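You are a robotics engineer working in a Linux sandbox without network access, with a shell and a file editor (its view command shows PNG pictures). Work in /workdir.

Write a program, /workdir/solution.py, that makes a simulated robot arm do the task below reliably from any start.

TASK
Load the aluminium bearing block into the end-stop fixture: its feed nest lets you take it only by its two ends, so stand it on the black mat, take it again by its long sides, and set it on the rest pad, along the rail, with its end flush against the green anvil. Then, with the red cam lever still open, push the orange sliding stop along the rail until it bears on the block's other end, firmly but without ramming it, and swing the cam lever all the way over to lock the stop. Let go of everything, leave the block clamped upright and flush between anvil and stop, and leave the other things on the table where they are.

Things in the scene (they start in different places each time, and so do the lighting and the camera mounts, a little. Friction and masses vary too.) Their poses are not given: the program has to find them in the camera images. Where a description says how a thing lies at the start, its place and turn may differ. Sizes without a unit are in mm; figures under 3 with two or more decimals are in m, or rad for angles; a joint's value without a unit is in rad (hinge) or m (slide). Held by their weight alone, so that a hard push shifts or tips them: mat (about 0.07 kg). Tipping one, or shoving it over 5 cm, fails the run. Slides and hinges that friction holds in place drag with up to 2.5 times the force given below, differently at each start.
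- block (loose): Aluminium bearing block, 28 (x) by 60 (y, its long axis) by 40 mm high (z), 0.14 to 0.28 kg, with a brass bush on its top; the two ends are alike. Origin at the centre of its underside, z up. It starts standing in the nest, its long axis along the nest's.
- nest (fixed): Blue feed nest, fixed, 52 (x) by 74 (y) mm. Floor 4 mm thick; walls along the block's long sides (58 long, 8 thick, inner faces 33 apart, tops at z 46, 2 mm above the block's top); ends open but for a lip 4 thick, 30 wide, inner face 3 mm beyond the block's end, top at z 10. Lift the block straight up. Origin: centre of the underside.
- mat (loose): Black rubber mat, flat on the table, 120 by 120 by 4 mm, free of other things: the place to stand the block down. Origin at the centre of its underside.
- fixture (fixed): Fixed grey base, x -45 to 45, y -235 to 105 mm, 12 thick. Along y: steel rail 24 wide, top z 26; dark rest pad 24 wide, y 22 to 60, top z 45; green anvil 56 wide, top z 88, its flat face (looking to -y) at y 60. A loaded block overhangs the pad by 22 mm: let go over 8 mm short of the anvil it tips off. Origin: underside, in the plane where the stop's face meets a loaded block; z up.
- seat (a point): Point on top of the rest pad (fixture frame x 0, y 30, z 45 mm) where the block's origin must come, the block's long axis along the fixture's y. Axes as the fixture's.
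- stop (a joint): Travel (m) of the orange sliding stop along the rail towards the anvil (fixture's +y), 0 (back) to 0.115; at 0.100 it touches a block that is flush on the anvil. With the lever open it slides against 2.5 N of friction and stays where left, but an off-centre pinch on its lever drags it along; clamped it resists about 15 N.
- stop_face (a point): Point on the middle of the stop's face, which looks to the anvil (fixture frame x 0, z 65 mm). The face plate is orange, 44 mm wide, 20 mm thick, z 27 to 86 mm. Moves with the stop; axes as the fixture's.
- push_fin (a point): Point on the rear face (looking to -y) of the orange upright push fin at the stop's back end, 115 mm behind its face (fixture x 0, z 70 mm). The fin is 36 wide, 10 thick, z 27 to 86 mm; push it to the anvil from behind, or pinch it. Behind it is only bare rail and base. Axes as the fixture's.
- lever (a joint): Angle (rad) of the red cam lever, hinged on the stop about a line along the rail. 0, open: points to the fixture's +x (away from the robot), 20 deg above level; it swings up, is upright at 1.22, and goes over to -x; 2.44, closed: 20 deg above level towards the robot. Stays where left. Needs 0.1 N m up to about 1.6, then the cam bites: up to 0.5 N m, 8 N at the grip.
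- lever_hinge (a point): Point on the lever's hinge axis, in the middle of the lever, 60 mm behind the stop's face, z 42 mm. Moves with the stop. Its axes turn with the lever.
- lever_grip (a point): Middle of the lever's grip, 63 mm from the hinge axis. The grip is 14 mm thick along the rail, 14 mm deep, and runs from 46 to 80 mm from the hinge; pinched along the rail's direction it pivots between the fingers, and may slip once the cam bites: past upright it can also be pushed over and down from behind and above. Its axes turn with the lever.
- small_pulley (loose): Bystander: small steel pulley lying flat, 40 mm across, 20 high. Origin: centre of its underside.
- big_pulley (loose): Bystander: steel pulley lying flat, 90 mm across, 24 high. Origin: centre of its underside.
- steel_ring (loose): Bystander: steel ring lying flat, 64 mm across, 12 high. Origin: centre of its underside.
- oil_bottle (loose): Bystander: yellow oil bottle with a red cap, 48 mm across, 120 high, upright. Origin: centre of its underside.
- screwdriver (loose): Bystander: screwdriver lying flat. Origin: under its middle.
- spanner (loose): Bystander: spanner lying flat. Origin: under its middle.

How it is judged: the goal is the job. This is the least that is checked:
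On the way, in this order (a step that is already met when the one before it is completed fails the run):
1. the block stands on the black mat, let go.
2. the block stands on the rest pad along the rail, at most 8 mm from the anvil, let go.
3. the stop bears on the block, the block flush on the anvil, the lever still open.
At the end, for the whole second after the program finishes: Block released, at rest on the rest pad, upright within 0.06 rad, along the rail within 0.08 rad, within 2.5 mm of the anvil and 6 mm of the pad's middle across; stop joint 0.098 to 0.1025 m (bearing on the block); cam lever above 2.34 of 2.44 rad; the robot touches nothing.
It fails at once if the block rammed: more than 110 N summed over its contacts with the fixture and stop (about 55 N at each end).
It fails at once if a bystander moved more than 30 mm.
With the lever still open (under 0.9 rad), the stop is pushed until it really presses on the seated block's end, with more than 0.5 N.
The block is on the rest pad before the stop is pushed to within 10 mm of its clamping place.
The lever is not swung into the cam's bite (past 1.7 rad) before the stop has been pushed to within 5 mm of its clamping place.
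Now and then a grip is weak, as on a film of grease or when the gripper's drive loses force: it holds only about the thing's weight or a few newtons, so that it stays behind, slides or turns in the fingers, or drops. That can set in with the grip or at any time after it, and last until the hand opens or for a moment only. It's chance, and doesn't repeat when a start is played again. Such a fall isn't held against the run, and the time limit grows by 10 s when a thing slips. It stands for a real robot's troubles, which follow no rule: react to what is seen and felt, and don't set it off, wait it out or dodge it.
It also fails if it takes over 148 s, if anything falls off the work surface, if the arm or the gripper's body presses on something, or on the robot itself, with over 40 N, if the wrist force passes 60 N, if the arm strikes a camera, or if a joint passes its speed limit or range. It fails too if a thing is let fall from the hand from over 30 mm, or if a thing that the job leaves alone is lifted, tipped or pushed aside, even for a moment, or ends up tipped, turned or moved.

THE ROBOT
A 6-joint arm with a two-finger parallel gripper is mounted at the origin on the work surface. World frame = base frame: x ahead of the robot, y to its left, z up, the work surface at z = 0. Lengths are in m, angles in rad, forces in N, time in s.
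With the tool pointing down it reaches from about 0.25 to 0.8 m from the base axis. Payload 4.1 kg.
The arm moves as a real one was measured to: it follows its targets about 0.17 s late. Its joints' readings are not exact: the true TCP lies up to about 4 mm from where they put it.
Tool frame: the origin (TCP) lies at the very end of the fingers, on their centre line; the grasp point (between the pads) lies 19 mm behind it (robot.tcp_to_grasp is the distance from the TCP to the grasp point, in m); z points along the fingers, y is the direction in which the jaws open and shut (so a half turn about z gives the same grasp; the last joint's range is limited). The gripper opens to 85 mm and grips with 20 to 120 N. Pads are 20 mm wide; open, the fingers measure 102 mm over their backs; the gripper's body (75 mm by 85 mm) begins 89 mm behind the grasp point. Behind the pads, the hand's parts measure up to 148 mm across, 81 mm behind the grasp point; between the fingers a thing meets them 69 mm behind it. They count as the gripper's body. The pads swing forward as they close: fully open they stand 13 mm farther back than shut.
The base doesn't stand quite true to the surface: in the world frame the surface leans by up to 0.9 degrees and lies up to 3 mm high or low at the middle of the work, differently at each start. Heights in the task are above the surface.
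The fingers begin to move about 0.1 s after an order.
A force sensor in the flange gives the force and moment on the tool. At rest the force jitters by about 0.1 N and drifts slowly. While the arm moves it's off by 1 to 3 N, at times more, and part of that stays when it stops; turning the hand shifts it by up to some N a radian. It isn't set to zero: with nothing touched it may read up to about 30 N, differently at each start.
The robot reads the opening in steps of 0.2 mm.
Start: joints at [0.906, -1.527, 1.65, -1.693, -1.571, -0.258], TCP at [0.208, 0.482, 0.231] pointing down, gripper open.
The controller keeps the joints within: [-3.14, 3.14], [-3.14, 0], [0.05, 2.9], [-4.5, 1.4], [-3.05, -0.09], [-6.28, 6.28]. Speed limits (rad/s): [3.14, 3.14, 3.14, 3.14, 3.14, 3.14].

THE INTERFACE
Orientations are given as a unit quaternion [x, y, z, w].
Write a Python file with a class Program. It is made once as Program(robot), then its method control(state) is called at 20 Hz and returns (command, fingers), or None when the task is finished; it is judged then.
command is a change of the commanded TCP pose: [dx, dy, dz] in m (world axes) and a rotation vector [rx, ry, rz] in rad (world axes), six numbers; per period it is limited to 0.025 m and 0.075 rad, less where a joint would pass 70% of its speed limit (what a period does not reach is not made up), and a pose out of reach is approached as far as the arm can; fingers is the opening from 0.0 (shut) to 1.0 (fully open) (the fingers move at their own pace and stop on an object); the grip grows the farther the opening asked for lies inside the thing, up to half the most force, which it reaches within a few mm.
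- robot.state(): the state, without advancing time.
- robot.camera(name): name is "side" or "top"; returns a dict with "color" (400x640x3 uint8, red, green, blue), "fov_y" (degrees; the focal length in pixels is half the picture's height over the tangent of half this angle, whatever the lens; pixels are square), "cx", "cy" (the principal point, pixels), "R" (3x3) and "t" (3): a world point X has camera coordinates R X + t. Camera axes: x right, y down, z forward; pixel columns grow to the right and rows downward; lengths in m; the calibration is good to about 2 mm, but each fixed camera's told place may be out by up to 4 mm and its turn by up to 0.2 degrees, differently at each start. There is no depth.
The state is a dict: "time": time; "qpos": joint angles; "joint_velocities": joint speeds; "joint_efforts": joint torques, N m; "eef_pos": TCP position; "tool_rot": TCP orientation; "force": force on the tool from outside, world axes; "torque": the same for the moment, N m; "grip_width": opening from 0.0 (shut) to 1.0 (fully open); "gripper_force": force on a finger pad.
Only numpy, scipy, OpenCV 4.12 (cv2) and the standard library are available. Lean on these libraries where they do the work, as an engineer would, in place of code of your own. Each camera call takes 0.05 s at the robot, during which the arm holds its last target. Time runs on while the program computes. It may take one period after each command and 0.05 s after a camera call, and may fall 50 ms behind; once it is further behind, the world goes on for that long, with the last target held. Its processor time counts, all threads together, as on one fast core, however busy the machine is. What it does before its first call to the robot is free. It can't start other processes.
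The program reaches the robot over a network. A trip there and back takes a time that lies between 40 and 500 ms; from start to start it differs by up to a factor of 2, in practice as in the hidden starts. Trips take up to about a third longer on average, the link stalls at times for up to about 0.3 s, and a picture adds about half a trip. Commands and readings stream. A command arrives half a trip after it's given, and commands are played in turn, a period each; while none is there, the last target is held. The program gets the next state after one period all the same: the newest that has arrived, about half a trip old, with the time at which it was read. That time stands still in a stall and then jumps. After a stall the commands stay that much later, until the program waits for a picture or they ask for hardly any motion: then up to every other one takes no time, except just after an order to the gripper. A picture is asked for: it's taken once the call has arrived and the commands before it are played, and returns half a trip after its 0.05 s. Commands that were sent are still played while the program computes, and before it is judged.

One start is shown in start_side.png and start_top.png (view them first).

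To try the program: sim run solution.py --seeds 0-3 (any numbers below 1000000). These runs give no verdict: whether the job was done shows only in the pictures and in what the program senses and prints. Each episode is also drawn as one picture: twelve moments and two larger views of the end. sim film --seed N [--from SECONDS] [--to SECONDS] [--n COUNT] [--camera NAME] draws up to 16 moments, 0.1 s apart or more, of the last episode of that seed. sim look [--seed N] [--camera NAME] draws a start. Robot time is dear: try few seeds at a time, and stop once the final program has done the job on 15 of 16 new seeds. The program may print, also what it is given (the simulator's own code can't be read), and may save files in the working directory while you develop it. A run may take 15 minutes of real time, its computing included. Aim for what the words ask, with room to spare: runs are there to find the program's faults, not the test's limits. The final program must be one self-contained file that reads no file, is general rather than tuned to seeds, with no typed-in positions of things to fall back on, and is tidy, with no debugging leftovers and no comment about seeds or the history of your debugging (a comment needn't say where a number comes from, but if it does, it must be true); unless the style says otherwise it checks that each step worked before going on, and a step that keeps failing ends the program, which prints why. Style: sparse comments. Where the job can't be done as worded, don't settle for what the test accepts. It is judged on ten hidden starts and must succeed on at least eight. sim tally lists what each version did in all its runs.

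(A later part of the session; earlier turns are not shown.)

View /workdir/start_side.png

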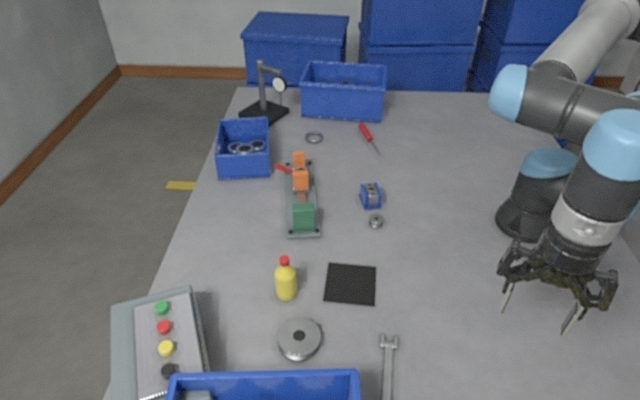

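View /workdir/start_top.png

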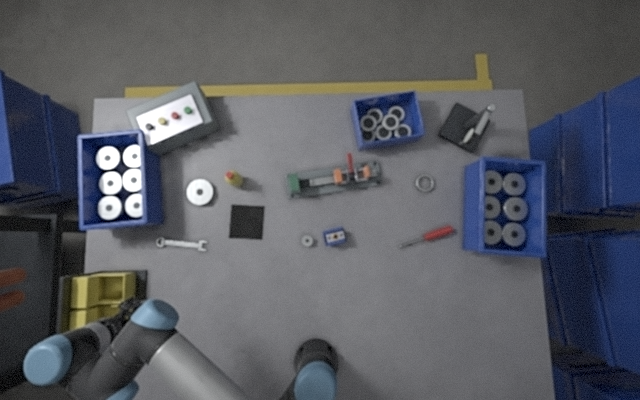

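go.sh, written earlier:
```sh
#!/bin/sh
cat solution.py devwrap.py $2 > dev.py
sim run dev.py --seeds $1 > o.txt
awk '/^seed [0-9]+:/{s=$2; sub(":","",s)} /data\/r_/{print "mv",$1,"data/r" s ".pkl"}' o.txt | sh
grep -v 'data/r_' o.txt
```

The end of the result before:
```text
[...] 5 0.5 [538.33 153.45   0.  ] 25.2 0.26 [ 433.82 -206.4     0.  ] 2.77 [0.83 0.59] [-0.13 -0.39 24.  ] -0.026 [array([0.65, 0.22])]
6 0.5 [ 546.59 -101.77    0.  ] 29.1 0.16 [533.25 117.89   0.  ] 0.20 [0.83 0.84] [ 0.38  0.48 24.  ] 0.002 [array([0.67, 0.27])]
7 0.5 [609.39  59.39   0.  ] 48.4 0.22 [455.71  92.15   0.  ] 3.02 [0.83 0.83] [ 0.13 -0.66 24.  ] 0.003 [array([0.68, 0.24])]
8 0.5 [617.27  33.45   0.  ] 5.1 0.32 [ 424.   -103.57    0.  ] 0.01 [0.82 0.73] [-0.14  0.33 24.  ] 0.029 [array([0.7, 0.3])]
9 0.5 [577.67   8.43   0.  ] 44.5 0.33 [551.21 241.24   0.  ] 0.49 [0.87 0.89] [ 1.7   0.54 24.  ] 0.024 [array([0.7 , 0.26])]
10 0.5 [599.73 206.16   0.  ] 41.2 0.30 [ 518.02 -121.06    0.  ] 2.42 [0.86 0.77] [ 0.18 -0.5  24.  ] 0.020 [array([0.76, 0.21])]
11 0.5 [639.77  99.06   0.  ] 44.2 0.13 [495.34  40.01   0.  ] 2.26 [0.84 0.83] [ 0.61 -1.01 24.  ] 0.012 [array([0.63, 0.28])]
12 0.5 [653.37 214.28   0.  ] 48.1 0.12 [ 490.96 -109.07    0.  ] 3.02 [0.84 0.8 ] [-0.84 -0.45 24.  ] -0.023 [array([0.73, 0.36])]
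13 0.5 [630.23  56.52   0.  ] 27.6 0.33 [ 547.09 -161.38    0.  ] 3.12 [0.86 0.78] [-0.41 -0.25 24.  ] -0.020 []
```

```bash
cd /workdir; python3 - <<'E'
s=open('solution.py').read()
s=s.replace('''def spot_bottles(top):
    r, g, b = cv2.split(top.work_area(0.06))
    return [c for c, *_ in blobs((g - b > 0.2 * (g + 0.3)) & (r < 1.25 * g), 500, 6000)]
''','''def spot_bottles(top, fixture):
    r, g, b = cv2.split(top.work_area(0.06))
    warm = blobs((g - b > 0.11 * (g + 0.3)) & (r > g), 700, 6000)
    return [c for c, *_ in warm if np.any(np.abs(within(fixture, at_height(c, 0))[:2] + (0, 100)) > (45, 160))]
''').replace("spot_bottles(top)","spot_bottles(top, self.fixture)")
open('solution.py','w').write(s)
E
OMP_NUM_THREADS=1 python3 t6.py | sed 's/.*\[array/[array/' | tr '\n' ' '; echo; ./go.sh 0-3
```

```text
[array([0.71, 0.28])] [array([0.64, 0.27])] [array([0.64, 0.33])] [array([0.67, 0.27])] [array([0.65, 0.26])] [array([0.65, 0.22])] [array([0.67, 0.27])] [array([0.68, 0.24])] [array([0.7, 0.3])] [array([0.7 , 0.26])] [array([0.76, 0.21])] [array([0.63, 0.28])] [array([0.73, 0.36])] [array([0.72, 0.31])] 
seed 0: ran (57.6 s, 0.58 s of it while the program computed)
  peaks (forces smoothed over 0.04 s; joint_speed as a share of its limit): {'wrist_N': 46.73, 'joint_speed': 0.4}
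  printed:
      0.0 read_stop 46.3 0.295
      7.6 grip 57.5 49.0
     14.5 probe (True, array([409.4, 117.8,  19.8]))
     16.7 find_block [408.7 121.6  24. ] fix [-192.5    1.8   24. ] yaw -0.007 up [0. 0. 1.]
     16.7 calibrate [-0.5 -3.7 -0. ]
     23.3 grip 25.5 48.3
     25.4 held_block [-3.1 16.6 82. ]
     25.4 calibrate [ 2.6 -4.1 -0. ]
     30.9 probe (True, array([606.2, 122. ,  79.2]))
     33.4 probe (True, array([606.1, 121.2,  63.3]))
     36.6 find_block [609.2 122.7  65. ] fix [ 5.9 31.2 65. ] yaw 0.032 up [0. 0. 1.]
     42.3 grip 25.5 48.4
     43.9 held_block [  5.8  19.2 155. ]
     43.9 calibrate [-3.1 -3.3 -0. ]
     49.5 probe (False, array([600.9, 125.8, 152.2]))
     51.8 probe (True, array([602.1, 124.2,  89.4]))
    stopped: lost
seed 1: ran (56.91 s, 0.63 s of it while the program computed)
  peaks (forces smoothed over 0.04 s; joint_speed as a share of its limit): {'wrist_N': 40.15, 'joint_speed': 0.42}
  printed:
      0.0 read_stop 15.4 0.027
      7.1 grip 57.5 48.4
     13.8 probe (True, array([511. , 127.9,  17.6]))
     16.2 find_block [509.1 134.2  24. ] fix [-149.3   42.9   24. ] yaw -0.014 up [0. 0. 1.]
     16.2 calibrate [-0.4 -6.1  0. ]
     22.6 grip 25.5 45.4
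     24.9 held_block [-7.6 17.9 82. ]
     24.9 calibrate [ 7.2 -6.6  0. ]
     29.8 probe (True, array([664.4, 107.7,  79.2]))
     32.5 probe (True, array([664.4, 106.9,  61.6]))
     35.9 find_block [661.3 112.   65. ] fix [ 4.2 31.3 65. ] yaw 0.005 up [0. 0. 1.]
     41.6 grip 25.5 44.3
     43.2 held_block [  5.4  22.4 155. ]
     43.2 calibrate [ 1.8 -6.2  0. ]
     48.7 probe (False, array([659.2, 111.4, 152.2]))
     51.0 probe (True, array([660.4, 109.3,  85.5]))
    stopped: lost
seed 2: ran (56.24 s, 0.61 s of it while the program computed)
  peaks (forces smoothed over 0.04 s; joint_speed as a share of its limit): {'wrist_N': 41.06, 'joint_speed': 0.42}
  printed:
      0.0 read_stop 25.9 0.257
      7.3 grip 57.5 42.7
     13.5 probe (True, array([476.6, 125.5,  21.8]))
     15.9 find_block [478.9 127.9  24. ] fix [-157.3    9.3   24. ] yaw 0.014 up [0. 0. 1.]
     15.9 calibrate [ 0.3 -2.1 -0. ]
     22.5 grip 25.5 45.7
     24.4 held_block [-0.6 14.  82. ]
     24.4 calibrate [ 0.9 -2.  -0. ]
     29.1 probe (True, array([632.5, 170.4,  79.2]))
     31.7 probe (True, array([632.7, 169.6,  64. ]))
     35.0 find_block [638.3 170.   65. ] fix [ 6.3 30.3 65. ] yaw 0.003 up [0. 0. 1.]
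     41.0 grip 25.5 46.6
     42.5 held_block [  5.5  18.3 155. ]
     42.5 calibrate [-4.6 -2.7 -0. ]
     48.2 probe (False, array([626.6, 172.9, 152.2]))
     50.4 probe (True, array([628.1, 171.2,  87. ]))
    stopped: lost
seed 3: ran (60.52 s, 0.59 s of it while the program computed)
  peaks (forces smoothed over 0.04 s; joint_speed as a share of its limit): {'wrist_N': 41.43, 'joint_speed': 0.43}
  printed:
      0.0 read_stop 11.4 0.102
      8.0 grip 57.3 44.3
     15.4 probe (True, array([488.3,  98.2,  18.7]))
     17.7 find_block [489.   98.5  24. ] fix [-161.    20.5   24. ] yaw 0.010 up [0. 0. 1.]
     17.7 calibrate [-0.  -0.3  0. ]
     24.7 grip 25.3 43.0
     26.6 held_block [-2.8 20.5 82. ]
     26.6 calibrate [ 2.8 -0.4  0. ]
     32.1 probe (True, array([652.9, 107.4,  79.1]))
     34.6 probe (True, array([653. , 106.6,  65.7]))
     38.0 find_block [654.  104.6  65. ] fix [ 3.8 30.  65. ] yaw -0.005 up [0. 0. 1.]
     44.2 grip 25.5 45.1
     45.7 held_block [  4.6  20.3 155. ]
     45.7 calibrate [-1.8 -0.3  0. ]
     52.1 probe (False, array([648.3, 111.2, 152.1]))
     54.3 probe (True, array([649.4, 110.3,  93.2]))
    stopped: lost
seed 0 drawn, picture: /workdir/pics/film_20_0.png
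seed 1 drawn, picture: /workdir/pics/film_20_1.png
seed 2 drawn, picture: /workdir/pics/film_20_2.png
seed 3 drawn, picture: /workdir/pics/film_20_3.png
4 run
```

```bash
cd /workdir; python3 lg.py data/r0.pkl 11.5 15.5 3; echo;  python3 lg.py data/r0.pkl 26 34.5 4; echo; python3 lg.py data/r0.pkl 49.5 53 3
```

```text
11.57 [409.4 117.8  73.1] [-0.1  0.0  1.8] [0.0 0.0 0.0] [0.0 0.0 0.0] cmd 59.1 w 57.3 F 48.6
11.73 [409.4 117.8  67.9] [-0.1  0.0  7.0] [ 0.2 -0.1  0.0] [-0.0 -0.1  0.0] cmd 59.1 w 58.9 F 18.5
11.88 [409.4 117.8  60.5] [-0.1  0.0 14.4] [-0.1 -0.1 -0.0] [ 0.1 -0.1  0.1] cmd 59.1 w 59.1 F 14.6
12.04 [409.4 117.8  52.0] [-0.1  0.0 22.0] [ 0.0 -0.0  0.3] [ 0.1 -0.2 -0.0] cmd 59.1 w 59.1 F 14.6
12.18 [409.4 117.8  43.2] [-0.1  0.0 28.3] [0.1 0.1 0.4] [ 0.3 -0.2  0.0] cmd 59.1 w 59.1 F 14.6
12.31 [409.4 117.8  35.4] [-0.1  0.0 31.6] [-0.0  0.5  0.9] [ 0.4 -0.2  0.0] cmd 59.1 w 59.1 F 14.6
12.48 [409.4 117.8  29.4] [-0.1  0.0 29.1] [0.3 0.7 1.1] [ 0.2 -0.4 -0.0] cmd 59.1 w 59.1 F 14.6
12.62 [409.4 117.8  26.2] [-0.1  0.0 24.8] [-0.1  0.5  1.0] [ 0.3 -0.1  0.0] cmd 59.1 w 59.1 F 14.6
12.78 [409.4 117.8  26.0] [-0.1  0.0 16.1] [0.1 0.7 0.3] [ 0.3 -0.3  0.0] cmd 59.1 w 59.1 F 14.6
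12.93 [409.4 117.8  26.0] [-0.1  0.0  8.3] [0.0 0.4 0.5] [ 0.2 -0.1  0.1] cmd 59.1 w 59.1 F 14.6
13.07 [409.4 117.8  25.6] [-0.2  0.0  3.8] [0.5 0.7 0.6] [ 0.4 -0.2 -0.1] cmd 59.1 w 59.1 F 14.6
13.23 [409.4 117.8  24.4] [-0.2  0.0  2.1] [0.1 0.4 0.4] [ 0.3 -0.2 -0.0] cmd 59.1 w 59.1 F 14.6
13.38 [409.4 117.8  23.2] [-0.2  0.0  2.8] [-0.0  0.3  0.4] [ 0.2 -0.1  0.1] cmd 59.1 w 59.1 F 14.6
13.53 [409.4 117.8  22.0] [-0.1  0.0  3.9] [-0.2  0.5  0.6] [ 0.3 -0.1  0.1] cmd 59.1 w 59.1 F 14.6
13.68 [409.4 117.8  21.2] [-0.1  0.0  4.0] [-0.1  0.4  0.7] [ 0.3 -0.2  0.1] cmd 59.1 w 59.1 F 14.6
13.81 [409.4 117.8  20.3] [-0.1  0.0  4.0] [-0.2  0.4  0.7] [ 0.3 -0.2 -0.1] cmd 59.1 w 59.1 F 14.6
13.97 [409.4 117.8  19.1] [-0.1  0.0  3.9] [-0.5  0.5  1.2] [ 0.4 -0.1  0.1] cmd 59.1 w 59.1 F 14.6
14.12 [409.4 117.8  17.9] [-0.1  0.0  4.0] [-0.1  0.6  0.6] [ 0.3 -0.2  0.1] cmd 59.1 w 59.1 F 14.6
14.28 [409.4 117.8  17.0] [-0.1  0.0  4.0] [-0.1  0.5  0.6] [ 0.3 -0.1  0.1] cmd 59.1 w 59.1 F 14.6
14.43 [409.4 117.8  16.0] [-0.1  0.0  4.0] [0.1 0.0 0.3] [ 0.3 -0.3  0.0] cmd 59.1 w 59.1 F 14.6
14.58 [409.4 117.8  16.0] [ 0.3 -0.0  3.6] [-12.3   0.1  31.9] [-1.2 37.2  1.8] cmd 59.1 w 59.1 F 16.8
14.73 [409.4 117.8  16.0] [ 0.8 -0.1  3.0] [-11.5  -1.1  35.1] [-3.0 33.2  3.2] cmd 59.1 w 59.3 F 16.8
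14.85 [409.4 117.8  16.0] [ 1.1 -0.1  2.4] [-10.9  -1.0  37.5] [-3.8 31.2  3.0] cmd 63.1 w 59.3 F 17.2
15.03 [409.4 117.8  16.0] [ 1.3 -0.1  1.7] [-10.7  -1.2  40.5] [-3.7 30.3  3.3] cmd 85.0 w 59.3 F 17.7
15.18 [409.4 117.8  16.0] [ 1.4 -0.1  1.6] [-11.0  -1.1  40.9] [-3.9 31.0  3.2] cmd 85.0 w 59.3 F 17.8
15.32 [409.4 117.8  18.2] [ 0.0  0.0 -2.1] [0.1 0.4 2.2] [ 0.1 -0.1  0.1] cmd 85.0 w 62.7 F 0.0
15.47 [409.4 117.8  46.2] [ -0.0   0.0 -30.2] [0.2 0.2 2.5] [ 0.2 -0.0  0.1] cmd 85.0 w 77.8 F 0.0

26.32 [604.5 109.4  79.4] [-3.3  0.5 -0.2] [0.0 0.0 0.0] [0.0 0.0 0.0] cmd 24.5 w 25.5 F 47.4
26.52 [604.5 109.4  79.4] [-3.2  0.4 -0.2] [-0.2  0.2  0.0] [-0.0  0.3 -0.2] cmd 24.5 w 25.5 F 47.4
26.71 [604.5 109.4  79.4] [-0.9  0.1 -0.2] [ 0.3  0.1 -0.3] [ 0.1 -0.2 -0.1] cmd 24.5 w 25.5 F 47.4
26.92 [604.5 109.4  79.4] [-0.2  0.0 -0.2] [ 0.2 -0.1 -0.1] [-0.0 -0.1 -0.0] cmd 24.5 w 25.5 F 47.4
26.92 [604.7 110.5  79.4] [-0.4 -1.2 -0.2] [ 0.2 -0.1 -0.1] [-0.0 -0.1 -0.0] cmd 24.5 w 25.5 F 47.4
27.31 [604.9 111.7  79.4] [-0.5 -2.4 -0.2] [ 0.1 -0.1 -0.1] [-0.0 -0.1  0.0] cmd 24.5 w 25.5 F 47.4
27.51 [604.9 112.0  79.4] [-0.5 -2.5 -0.2] [0.5 0.3 0.1] [-0.0 -0.1 -0.1] cmd 24.5 w 25.5 F 47.4
27.72 [605.0 112.8  79.4] [-0.5 -2.4 -0.2] [ 0.3  0.1 -0.3] [ 0.1 -0.1 -0.1] cmd 24.5 w 25.5 F 47.4
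27.92 [605.2 113.9  79.4] [-0.5 -2.5 -0.2] [ 0.3 -0.1  0.1] [ 0.1  0.1 -0.1] cmd 24.5 w 25.5 F 47.4
28.12 [605.3 114.6  79.4] [-0.5 -2.5 -0.2] [ 0.5  0.2 -0.0] [-0.0 -0.0 -0.1] cmd 24.5 w 25.5 F 47.4
28.31 [605.4 115.4  79.4] [-0.5 -2.4 -0.2] [ 0.3 -0.2  0.0] [-0.2 -0.0 -0.1] cmd 24.5 w 25.5 F 47.4
28.42 [605.5 116.1  79.4] [-0.5 -2.5 -0.2] [0.2 0.0 0.4] [-0.0 -0.1 -0.0] cmd 24.5 w 25.5 F 47.4
28.73 [605.5 116.4  79.4] [-0.4 -1.7 -0.2] [0.6 0.0 0.1] [ 0.1 -0.3 -0.0] cmd 24.5 w 25.5 F 47.4
28.92 [605.7 117.3  79.4] [-0.5 -2.5 -0.2] [ 0.5 -0.2 -0.1] [-0.1 -0.2 -0.1] cmd 24.5 w 25.5 F 47.4
29.11 [605.8 118.0  79.4] [-0.5 -2.5 -0.2] [ 0.5 -0.3  0.2] [-0.1 -0.2 -0.0] cmd 24.5 w 25.5 F 47.4
29.32 [605.9 118.8  79.4] [-0.5 -2.5 -0.2] [ 0.5 -0.3  0.2] [-0.2 -0.2 -0.0] cmd 24.5 w 25.5 F 47.4
29.52 [606.0 119.7  79.4] [-0.5 -2.5 -0.2] [0.4 0.0 0.1] [-0.1 -0.2 -0.0] cmd 24.5 w 25.5 F 47.4
29.70 [606.1 120.4  79.4] [-0.5 -2.5 -0.2] [ 0.8 -0.3 -0.5] [-0.2 -0.2 -0.1] cmd 24.5 w 25.5 F 47.4
29.90 [606.2 121.2  79.4] [-0.5 -2.5 -0.2] [ 0.4  0.1 -0.2] [ 0.0 -0.1 -0.1] cmd 24.5 w 25.5 F 47.4
30.12 [606.4 122.2  79.4] [-0.5 -2.5 -0.2] [ 0.6 -0.3  0.1] [-0.1 -0.2 -0.1] cmd 24.5 w 25.5 F 47.4
30.15 [606.4 122.3  79.4] [-0.5 -2.5 -0.2] [ 0.4 -0.4  0.3] [-0.1 -0.2 -0.0] cmd 24.5 w 25.5 F 47.4
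30.51 [606.5 123.5  79.4] [-0.5 -2.2 -0.2] [ 0.7 -0.3 -0.1] [-0.1 -0.2 -0.1] cmd 24.5 w 25.5 F 47.4
30.69 [606.6 124.2  79.4] [-0.5 -2.5 -0.2] [ 0.7 -0.5  0.2] [-0.2 -0.3 -0.0] cmd 24.5 w 25.5 F 47.4
30.91 [606.2 121.2  79.4] [ 0.0  0.8 -0.2] [-0.9 -5.2  1.2] [-14.5   3.6   0.8] cmd 24.5 w 25.5 F 47.4
31.09 [606.2 121.2  79.4] [ 0.1  1.0 -0.2] [ -2.2 -11.2   1.7] [-31.8   8.5   1.1] cmd 27.1 w 25.5 F 47.5
31.32 [606.2 121.2  72.2] [0.1 0.9 7.0] [-1.3 -9.7  0.9] [-28.1   6.0   0.9] cmd 27.1 w 25.5 F 47.4
31.52 [606.2 121.2  71.4] [-0.1  0.3  7.8] [ 0.5 -0.2  0.2] [-0.1 -0.1 -0.0] cmd 27.1 w 27.1 F 14.0
31.73 [606.2 121.2  71.4] [-0.1  0.0  5.3] [0.4 0.0 0.3] [ 0.0 -0.1 -0.0] cmd 27.1 w 27.1 F 14.0
31.82 [606.2 121.2  70.2] [-0.1  0.0  3.9] [1.0 0.2 0.5] [-0.0 -0.1 -0.1] cmd 27.1 w 27.1 F 14.0
32.11 [606.2 121.2  68.9] [-0.2  0.0  2.4] [0.7 0.2 0.4] [ 0.1 -0.1 -0.1] cmd 27.1 w 27.1 F 14.0
32.32 [606.2 121.2  67.3] [-0.1  0.0  3.9] [0.8 0.1 0.5] [ 0.0 -0.1  0.0] cmd 27.1 w 27.1 F 14.0
32.50 [606.2 121.2  66.1] [-0.1  0.0  4.0] [0.5 0.5 0.5] [ 0.0 -0.2 -0.0] cmd 27.1 w 27.1 F 14.0
32.72 [606.2 121.2  64.5] [-0.1  0.0  3.9] [0.6 0.1 0.6] [-0.0 -0.2 -0.1] cmd 27.1 w 27.1 F 14.0
32.92 [606.2 121.2  62.9] [-0.1  0.0  4.0] [0.3 0.0 0.6] [-0.0 -0.0 -0.0] cmd 27.1 w 27.1 F 14.0
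33.08 [606.2 121.2  61.7] [-0.1  0.0  4.0] [0.7 0.2 0.8] [ 0.1 -0.2 -0.1] cmd 27.1 w 27.1 F 14.0
33.32 [606.2 121.2  60.2] [-0.1  0.0  3.8] [ 0.9 -0.0  0.7] [ 0.0 -0.2 -0.1] cmd 27.1 w 27.1 F 14.0
33.51 [606.2 121.2  59.8] [0.3 0.0 3.4] [-1.6  0.2 11.7] [0.2 6.5 0.1] cmd 27.1 w 27.1 F 15.0
33.73 [606.2 121.2  59.8] [ 0.9 -0.0  3.2] [-4.3 -0.6 25.1] [-0.6 16.1  0.5] cmd 27.1 w 27.1 F 16.2
33.92 [606.3 121.9  59.8] [ 1.3 -0.8  3.0] [-6.4 -0.7 35.2] [-0.8 21.9  0.6] cmd 27.1 w 27.1 F 16.9
34.12 [606.4 122.6  59.8] [ 1.3 -1.5  2.9] [-6.8 -1.1 36.4] [-1.3 23.7  0.6] cmd 27.1 w 27.1 F 17.0
34.29 [606.4 122.6  59.8] [ 1.4 -1.4  2.9] [-5.9 -1.5 35.4] [-3.2 20.7  0.4] cmd 27.1 w 27.1 F 16.9
34.50 [606.4 122.6  59.8] [ 1.6 -1.2  2.9] [-4.3 -5.0 34.8] [-13.0  15.8   0.5] cmd 31.1 w 27.1 F 16.9

49.55 [601.1 126.0 152.4] [-0.1 -0.1 -0.2] [0.0 0.0 0.0] [0.0 0.0 0.0] cmd 27.1 w 25.5 F 48.1
49.68 [601.1 126.0 152.3] [-0.1 -0.0 -0.1] [-0.1  0.1  0.2] [-0.0  0.0 -0.0] cmd 27.1 w 25.5 F 48.1
49.84 [601.1 126.0 150.2] [-0.1  0.0  2.0] [ 0.0 -0.1  0.0] [-0.0 -0.0 -0.1] cmd 27.1 w 25.5 F 48.1
49.98 [601.1 126.0 146.1] [-0.1  0.0  6.1] [-0.1  0.2  0.1] [ 0.1 -0.1 -0.2] cmd 27.1 w 26.5 F 27.3
50.15 [601.1 126.0 140.3] [-0.1  0.0 11.9] [-0.1 -0.1  0.1] [ 0.0 -0.1 -0.0] cmd 27.1 w 27.1 F 13.8
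50.31 [601.1 126.0 133.1] [-0.1  0.0 18.4] [ 0.0 -0.2  0.2] [ 0.1 -0.1 -0.0] cmd 27.1 w 27.1 F 13.8
50.44 [601.1 126.0 125.0] [-0.1  0.0 24.4] [0.1 0.3 0.5] [ 0.1 -0.0 -0.1] cmd 27.1 w 27.1 F 13.8
50.60 [601.1 126.0 116.3] [-0.1  0.0 28.5] [-0.0  0.5  1.1] [ 0.1  0.0 -0.0] cmd 27.1 w 27.1 F 13.8
50.73 [601.1 126.0 107.5] [-0.1  0.0 32.1] [-0.1  0.5  1.0] [ 0.1 -0.0 -0.1] cmd 27.1 w 27.1 F 13.8
50.90 [601.1 126.0  98.8] [-0.1  0.0 32.9] [-0.6  0.3  0.5] [ 0.1 -0.0 -0.1] cmd 27.1 w 27.1 F 13.8
51.04 [601.1 126.0  90.7] [-0.1  0.0 33.4] [-0.0  0.3  0.1] [ 0.1  0.1 -0.1] cmd 27.1 w 27.1 F 13.8
51.21 [601.1 126.0  83.5] [-0.1  0.0 33.8] [0.3 0.2 1.0] [ 0.2 -0.0 -0.2] cmd 27.1 w 27.1 F 13.8
51.35 [601.1 126.0  77.7] [-0.1  0.0 32.1] [0.0 0.4 0.5] [ 0.3  0.0 -0.1] cmd 27.1 w 27.1 F 13.8
51.48 [601.1 126.0  73.6] [ 0.3 -0.2 29.6] [-0.5 -2.3 11.8] [-6.1  2.4  0.1] cmd 27.1 w 27.1 F 15.2
51.65 [601.1 126.0  71.5] [ 0.9 -1.1 23.0] [ -2.5 -10.5  18.7] [-28.3   6.9   0.3] cmd 27.1 w 27.1 F 16.9
51.78 [601.1 126.0  71.4] [ 1.0 -1.9 16.8] [ -5.4 -15.9  22.8] [-43.3  15.8   0.7] cmd 27.1 w 27.1 F 18.8
51.95 [601.1 126.0  71.4] [ 1.1 -2.2 10.1] [ -6.8 -18.1  25.1] [-46.5  18.4   0.9] cmd 27.1 w 27.1 F 21.8
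52.10 [601.1 126.1  71.4] [ 1.2 -2.3  5.7] [ -7.2 -18.6  28.2] [-47.1  20.4   1.1] cmd 27.1 w 27.1 F 24.5
52.24 [601.2 126.5  71.4] [ 1.4 -2.9  3.4] [ -6.6 -20.0  29.2] [-50.5  17.4   0.8] cmd 27.1 w 27.1 F 26.0
52.38 [601.2 127.2  71.4] [ 1.4 -3.8  2.7] [ -6.5 -21.6  31.0] [-54.2  17.4   0.9] cmd 27.1 w 27.1 F 26.3
52.53 [601.3 127.5  71.4] [ 1.4 -4.2  2.6] [ -6.8 -22.1  31.4] [-55.0  17.8   0.9] cmd 27.1 w 27.1 F 26.3
52.70 [601.3 127.5  71.4] [ 1.5 -4.1  2.6] [ -7.7 -24.0  32.3] [-60.2  20.4   1.0] cmd 27.1 w 27.1 F 26.4
52.84 [601.3 127.5  71.4] [ 1.5 -4.0  2.7] [ -8.9 -26.9  33.5] [-68.7  24.2   1.3] cmd 30.1 w 27.1 F 26.6
```

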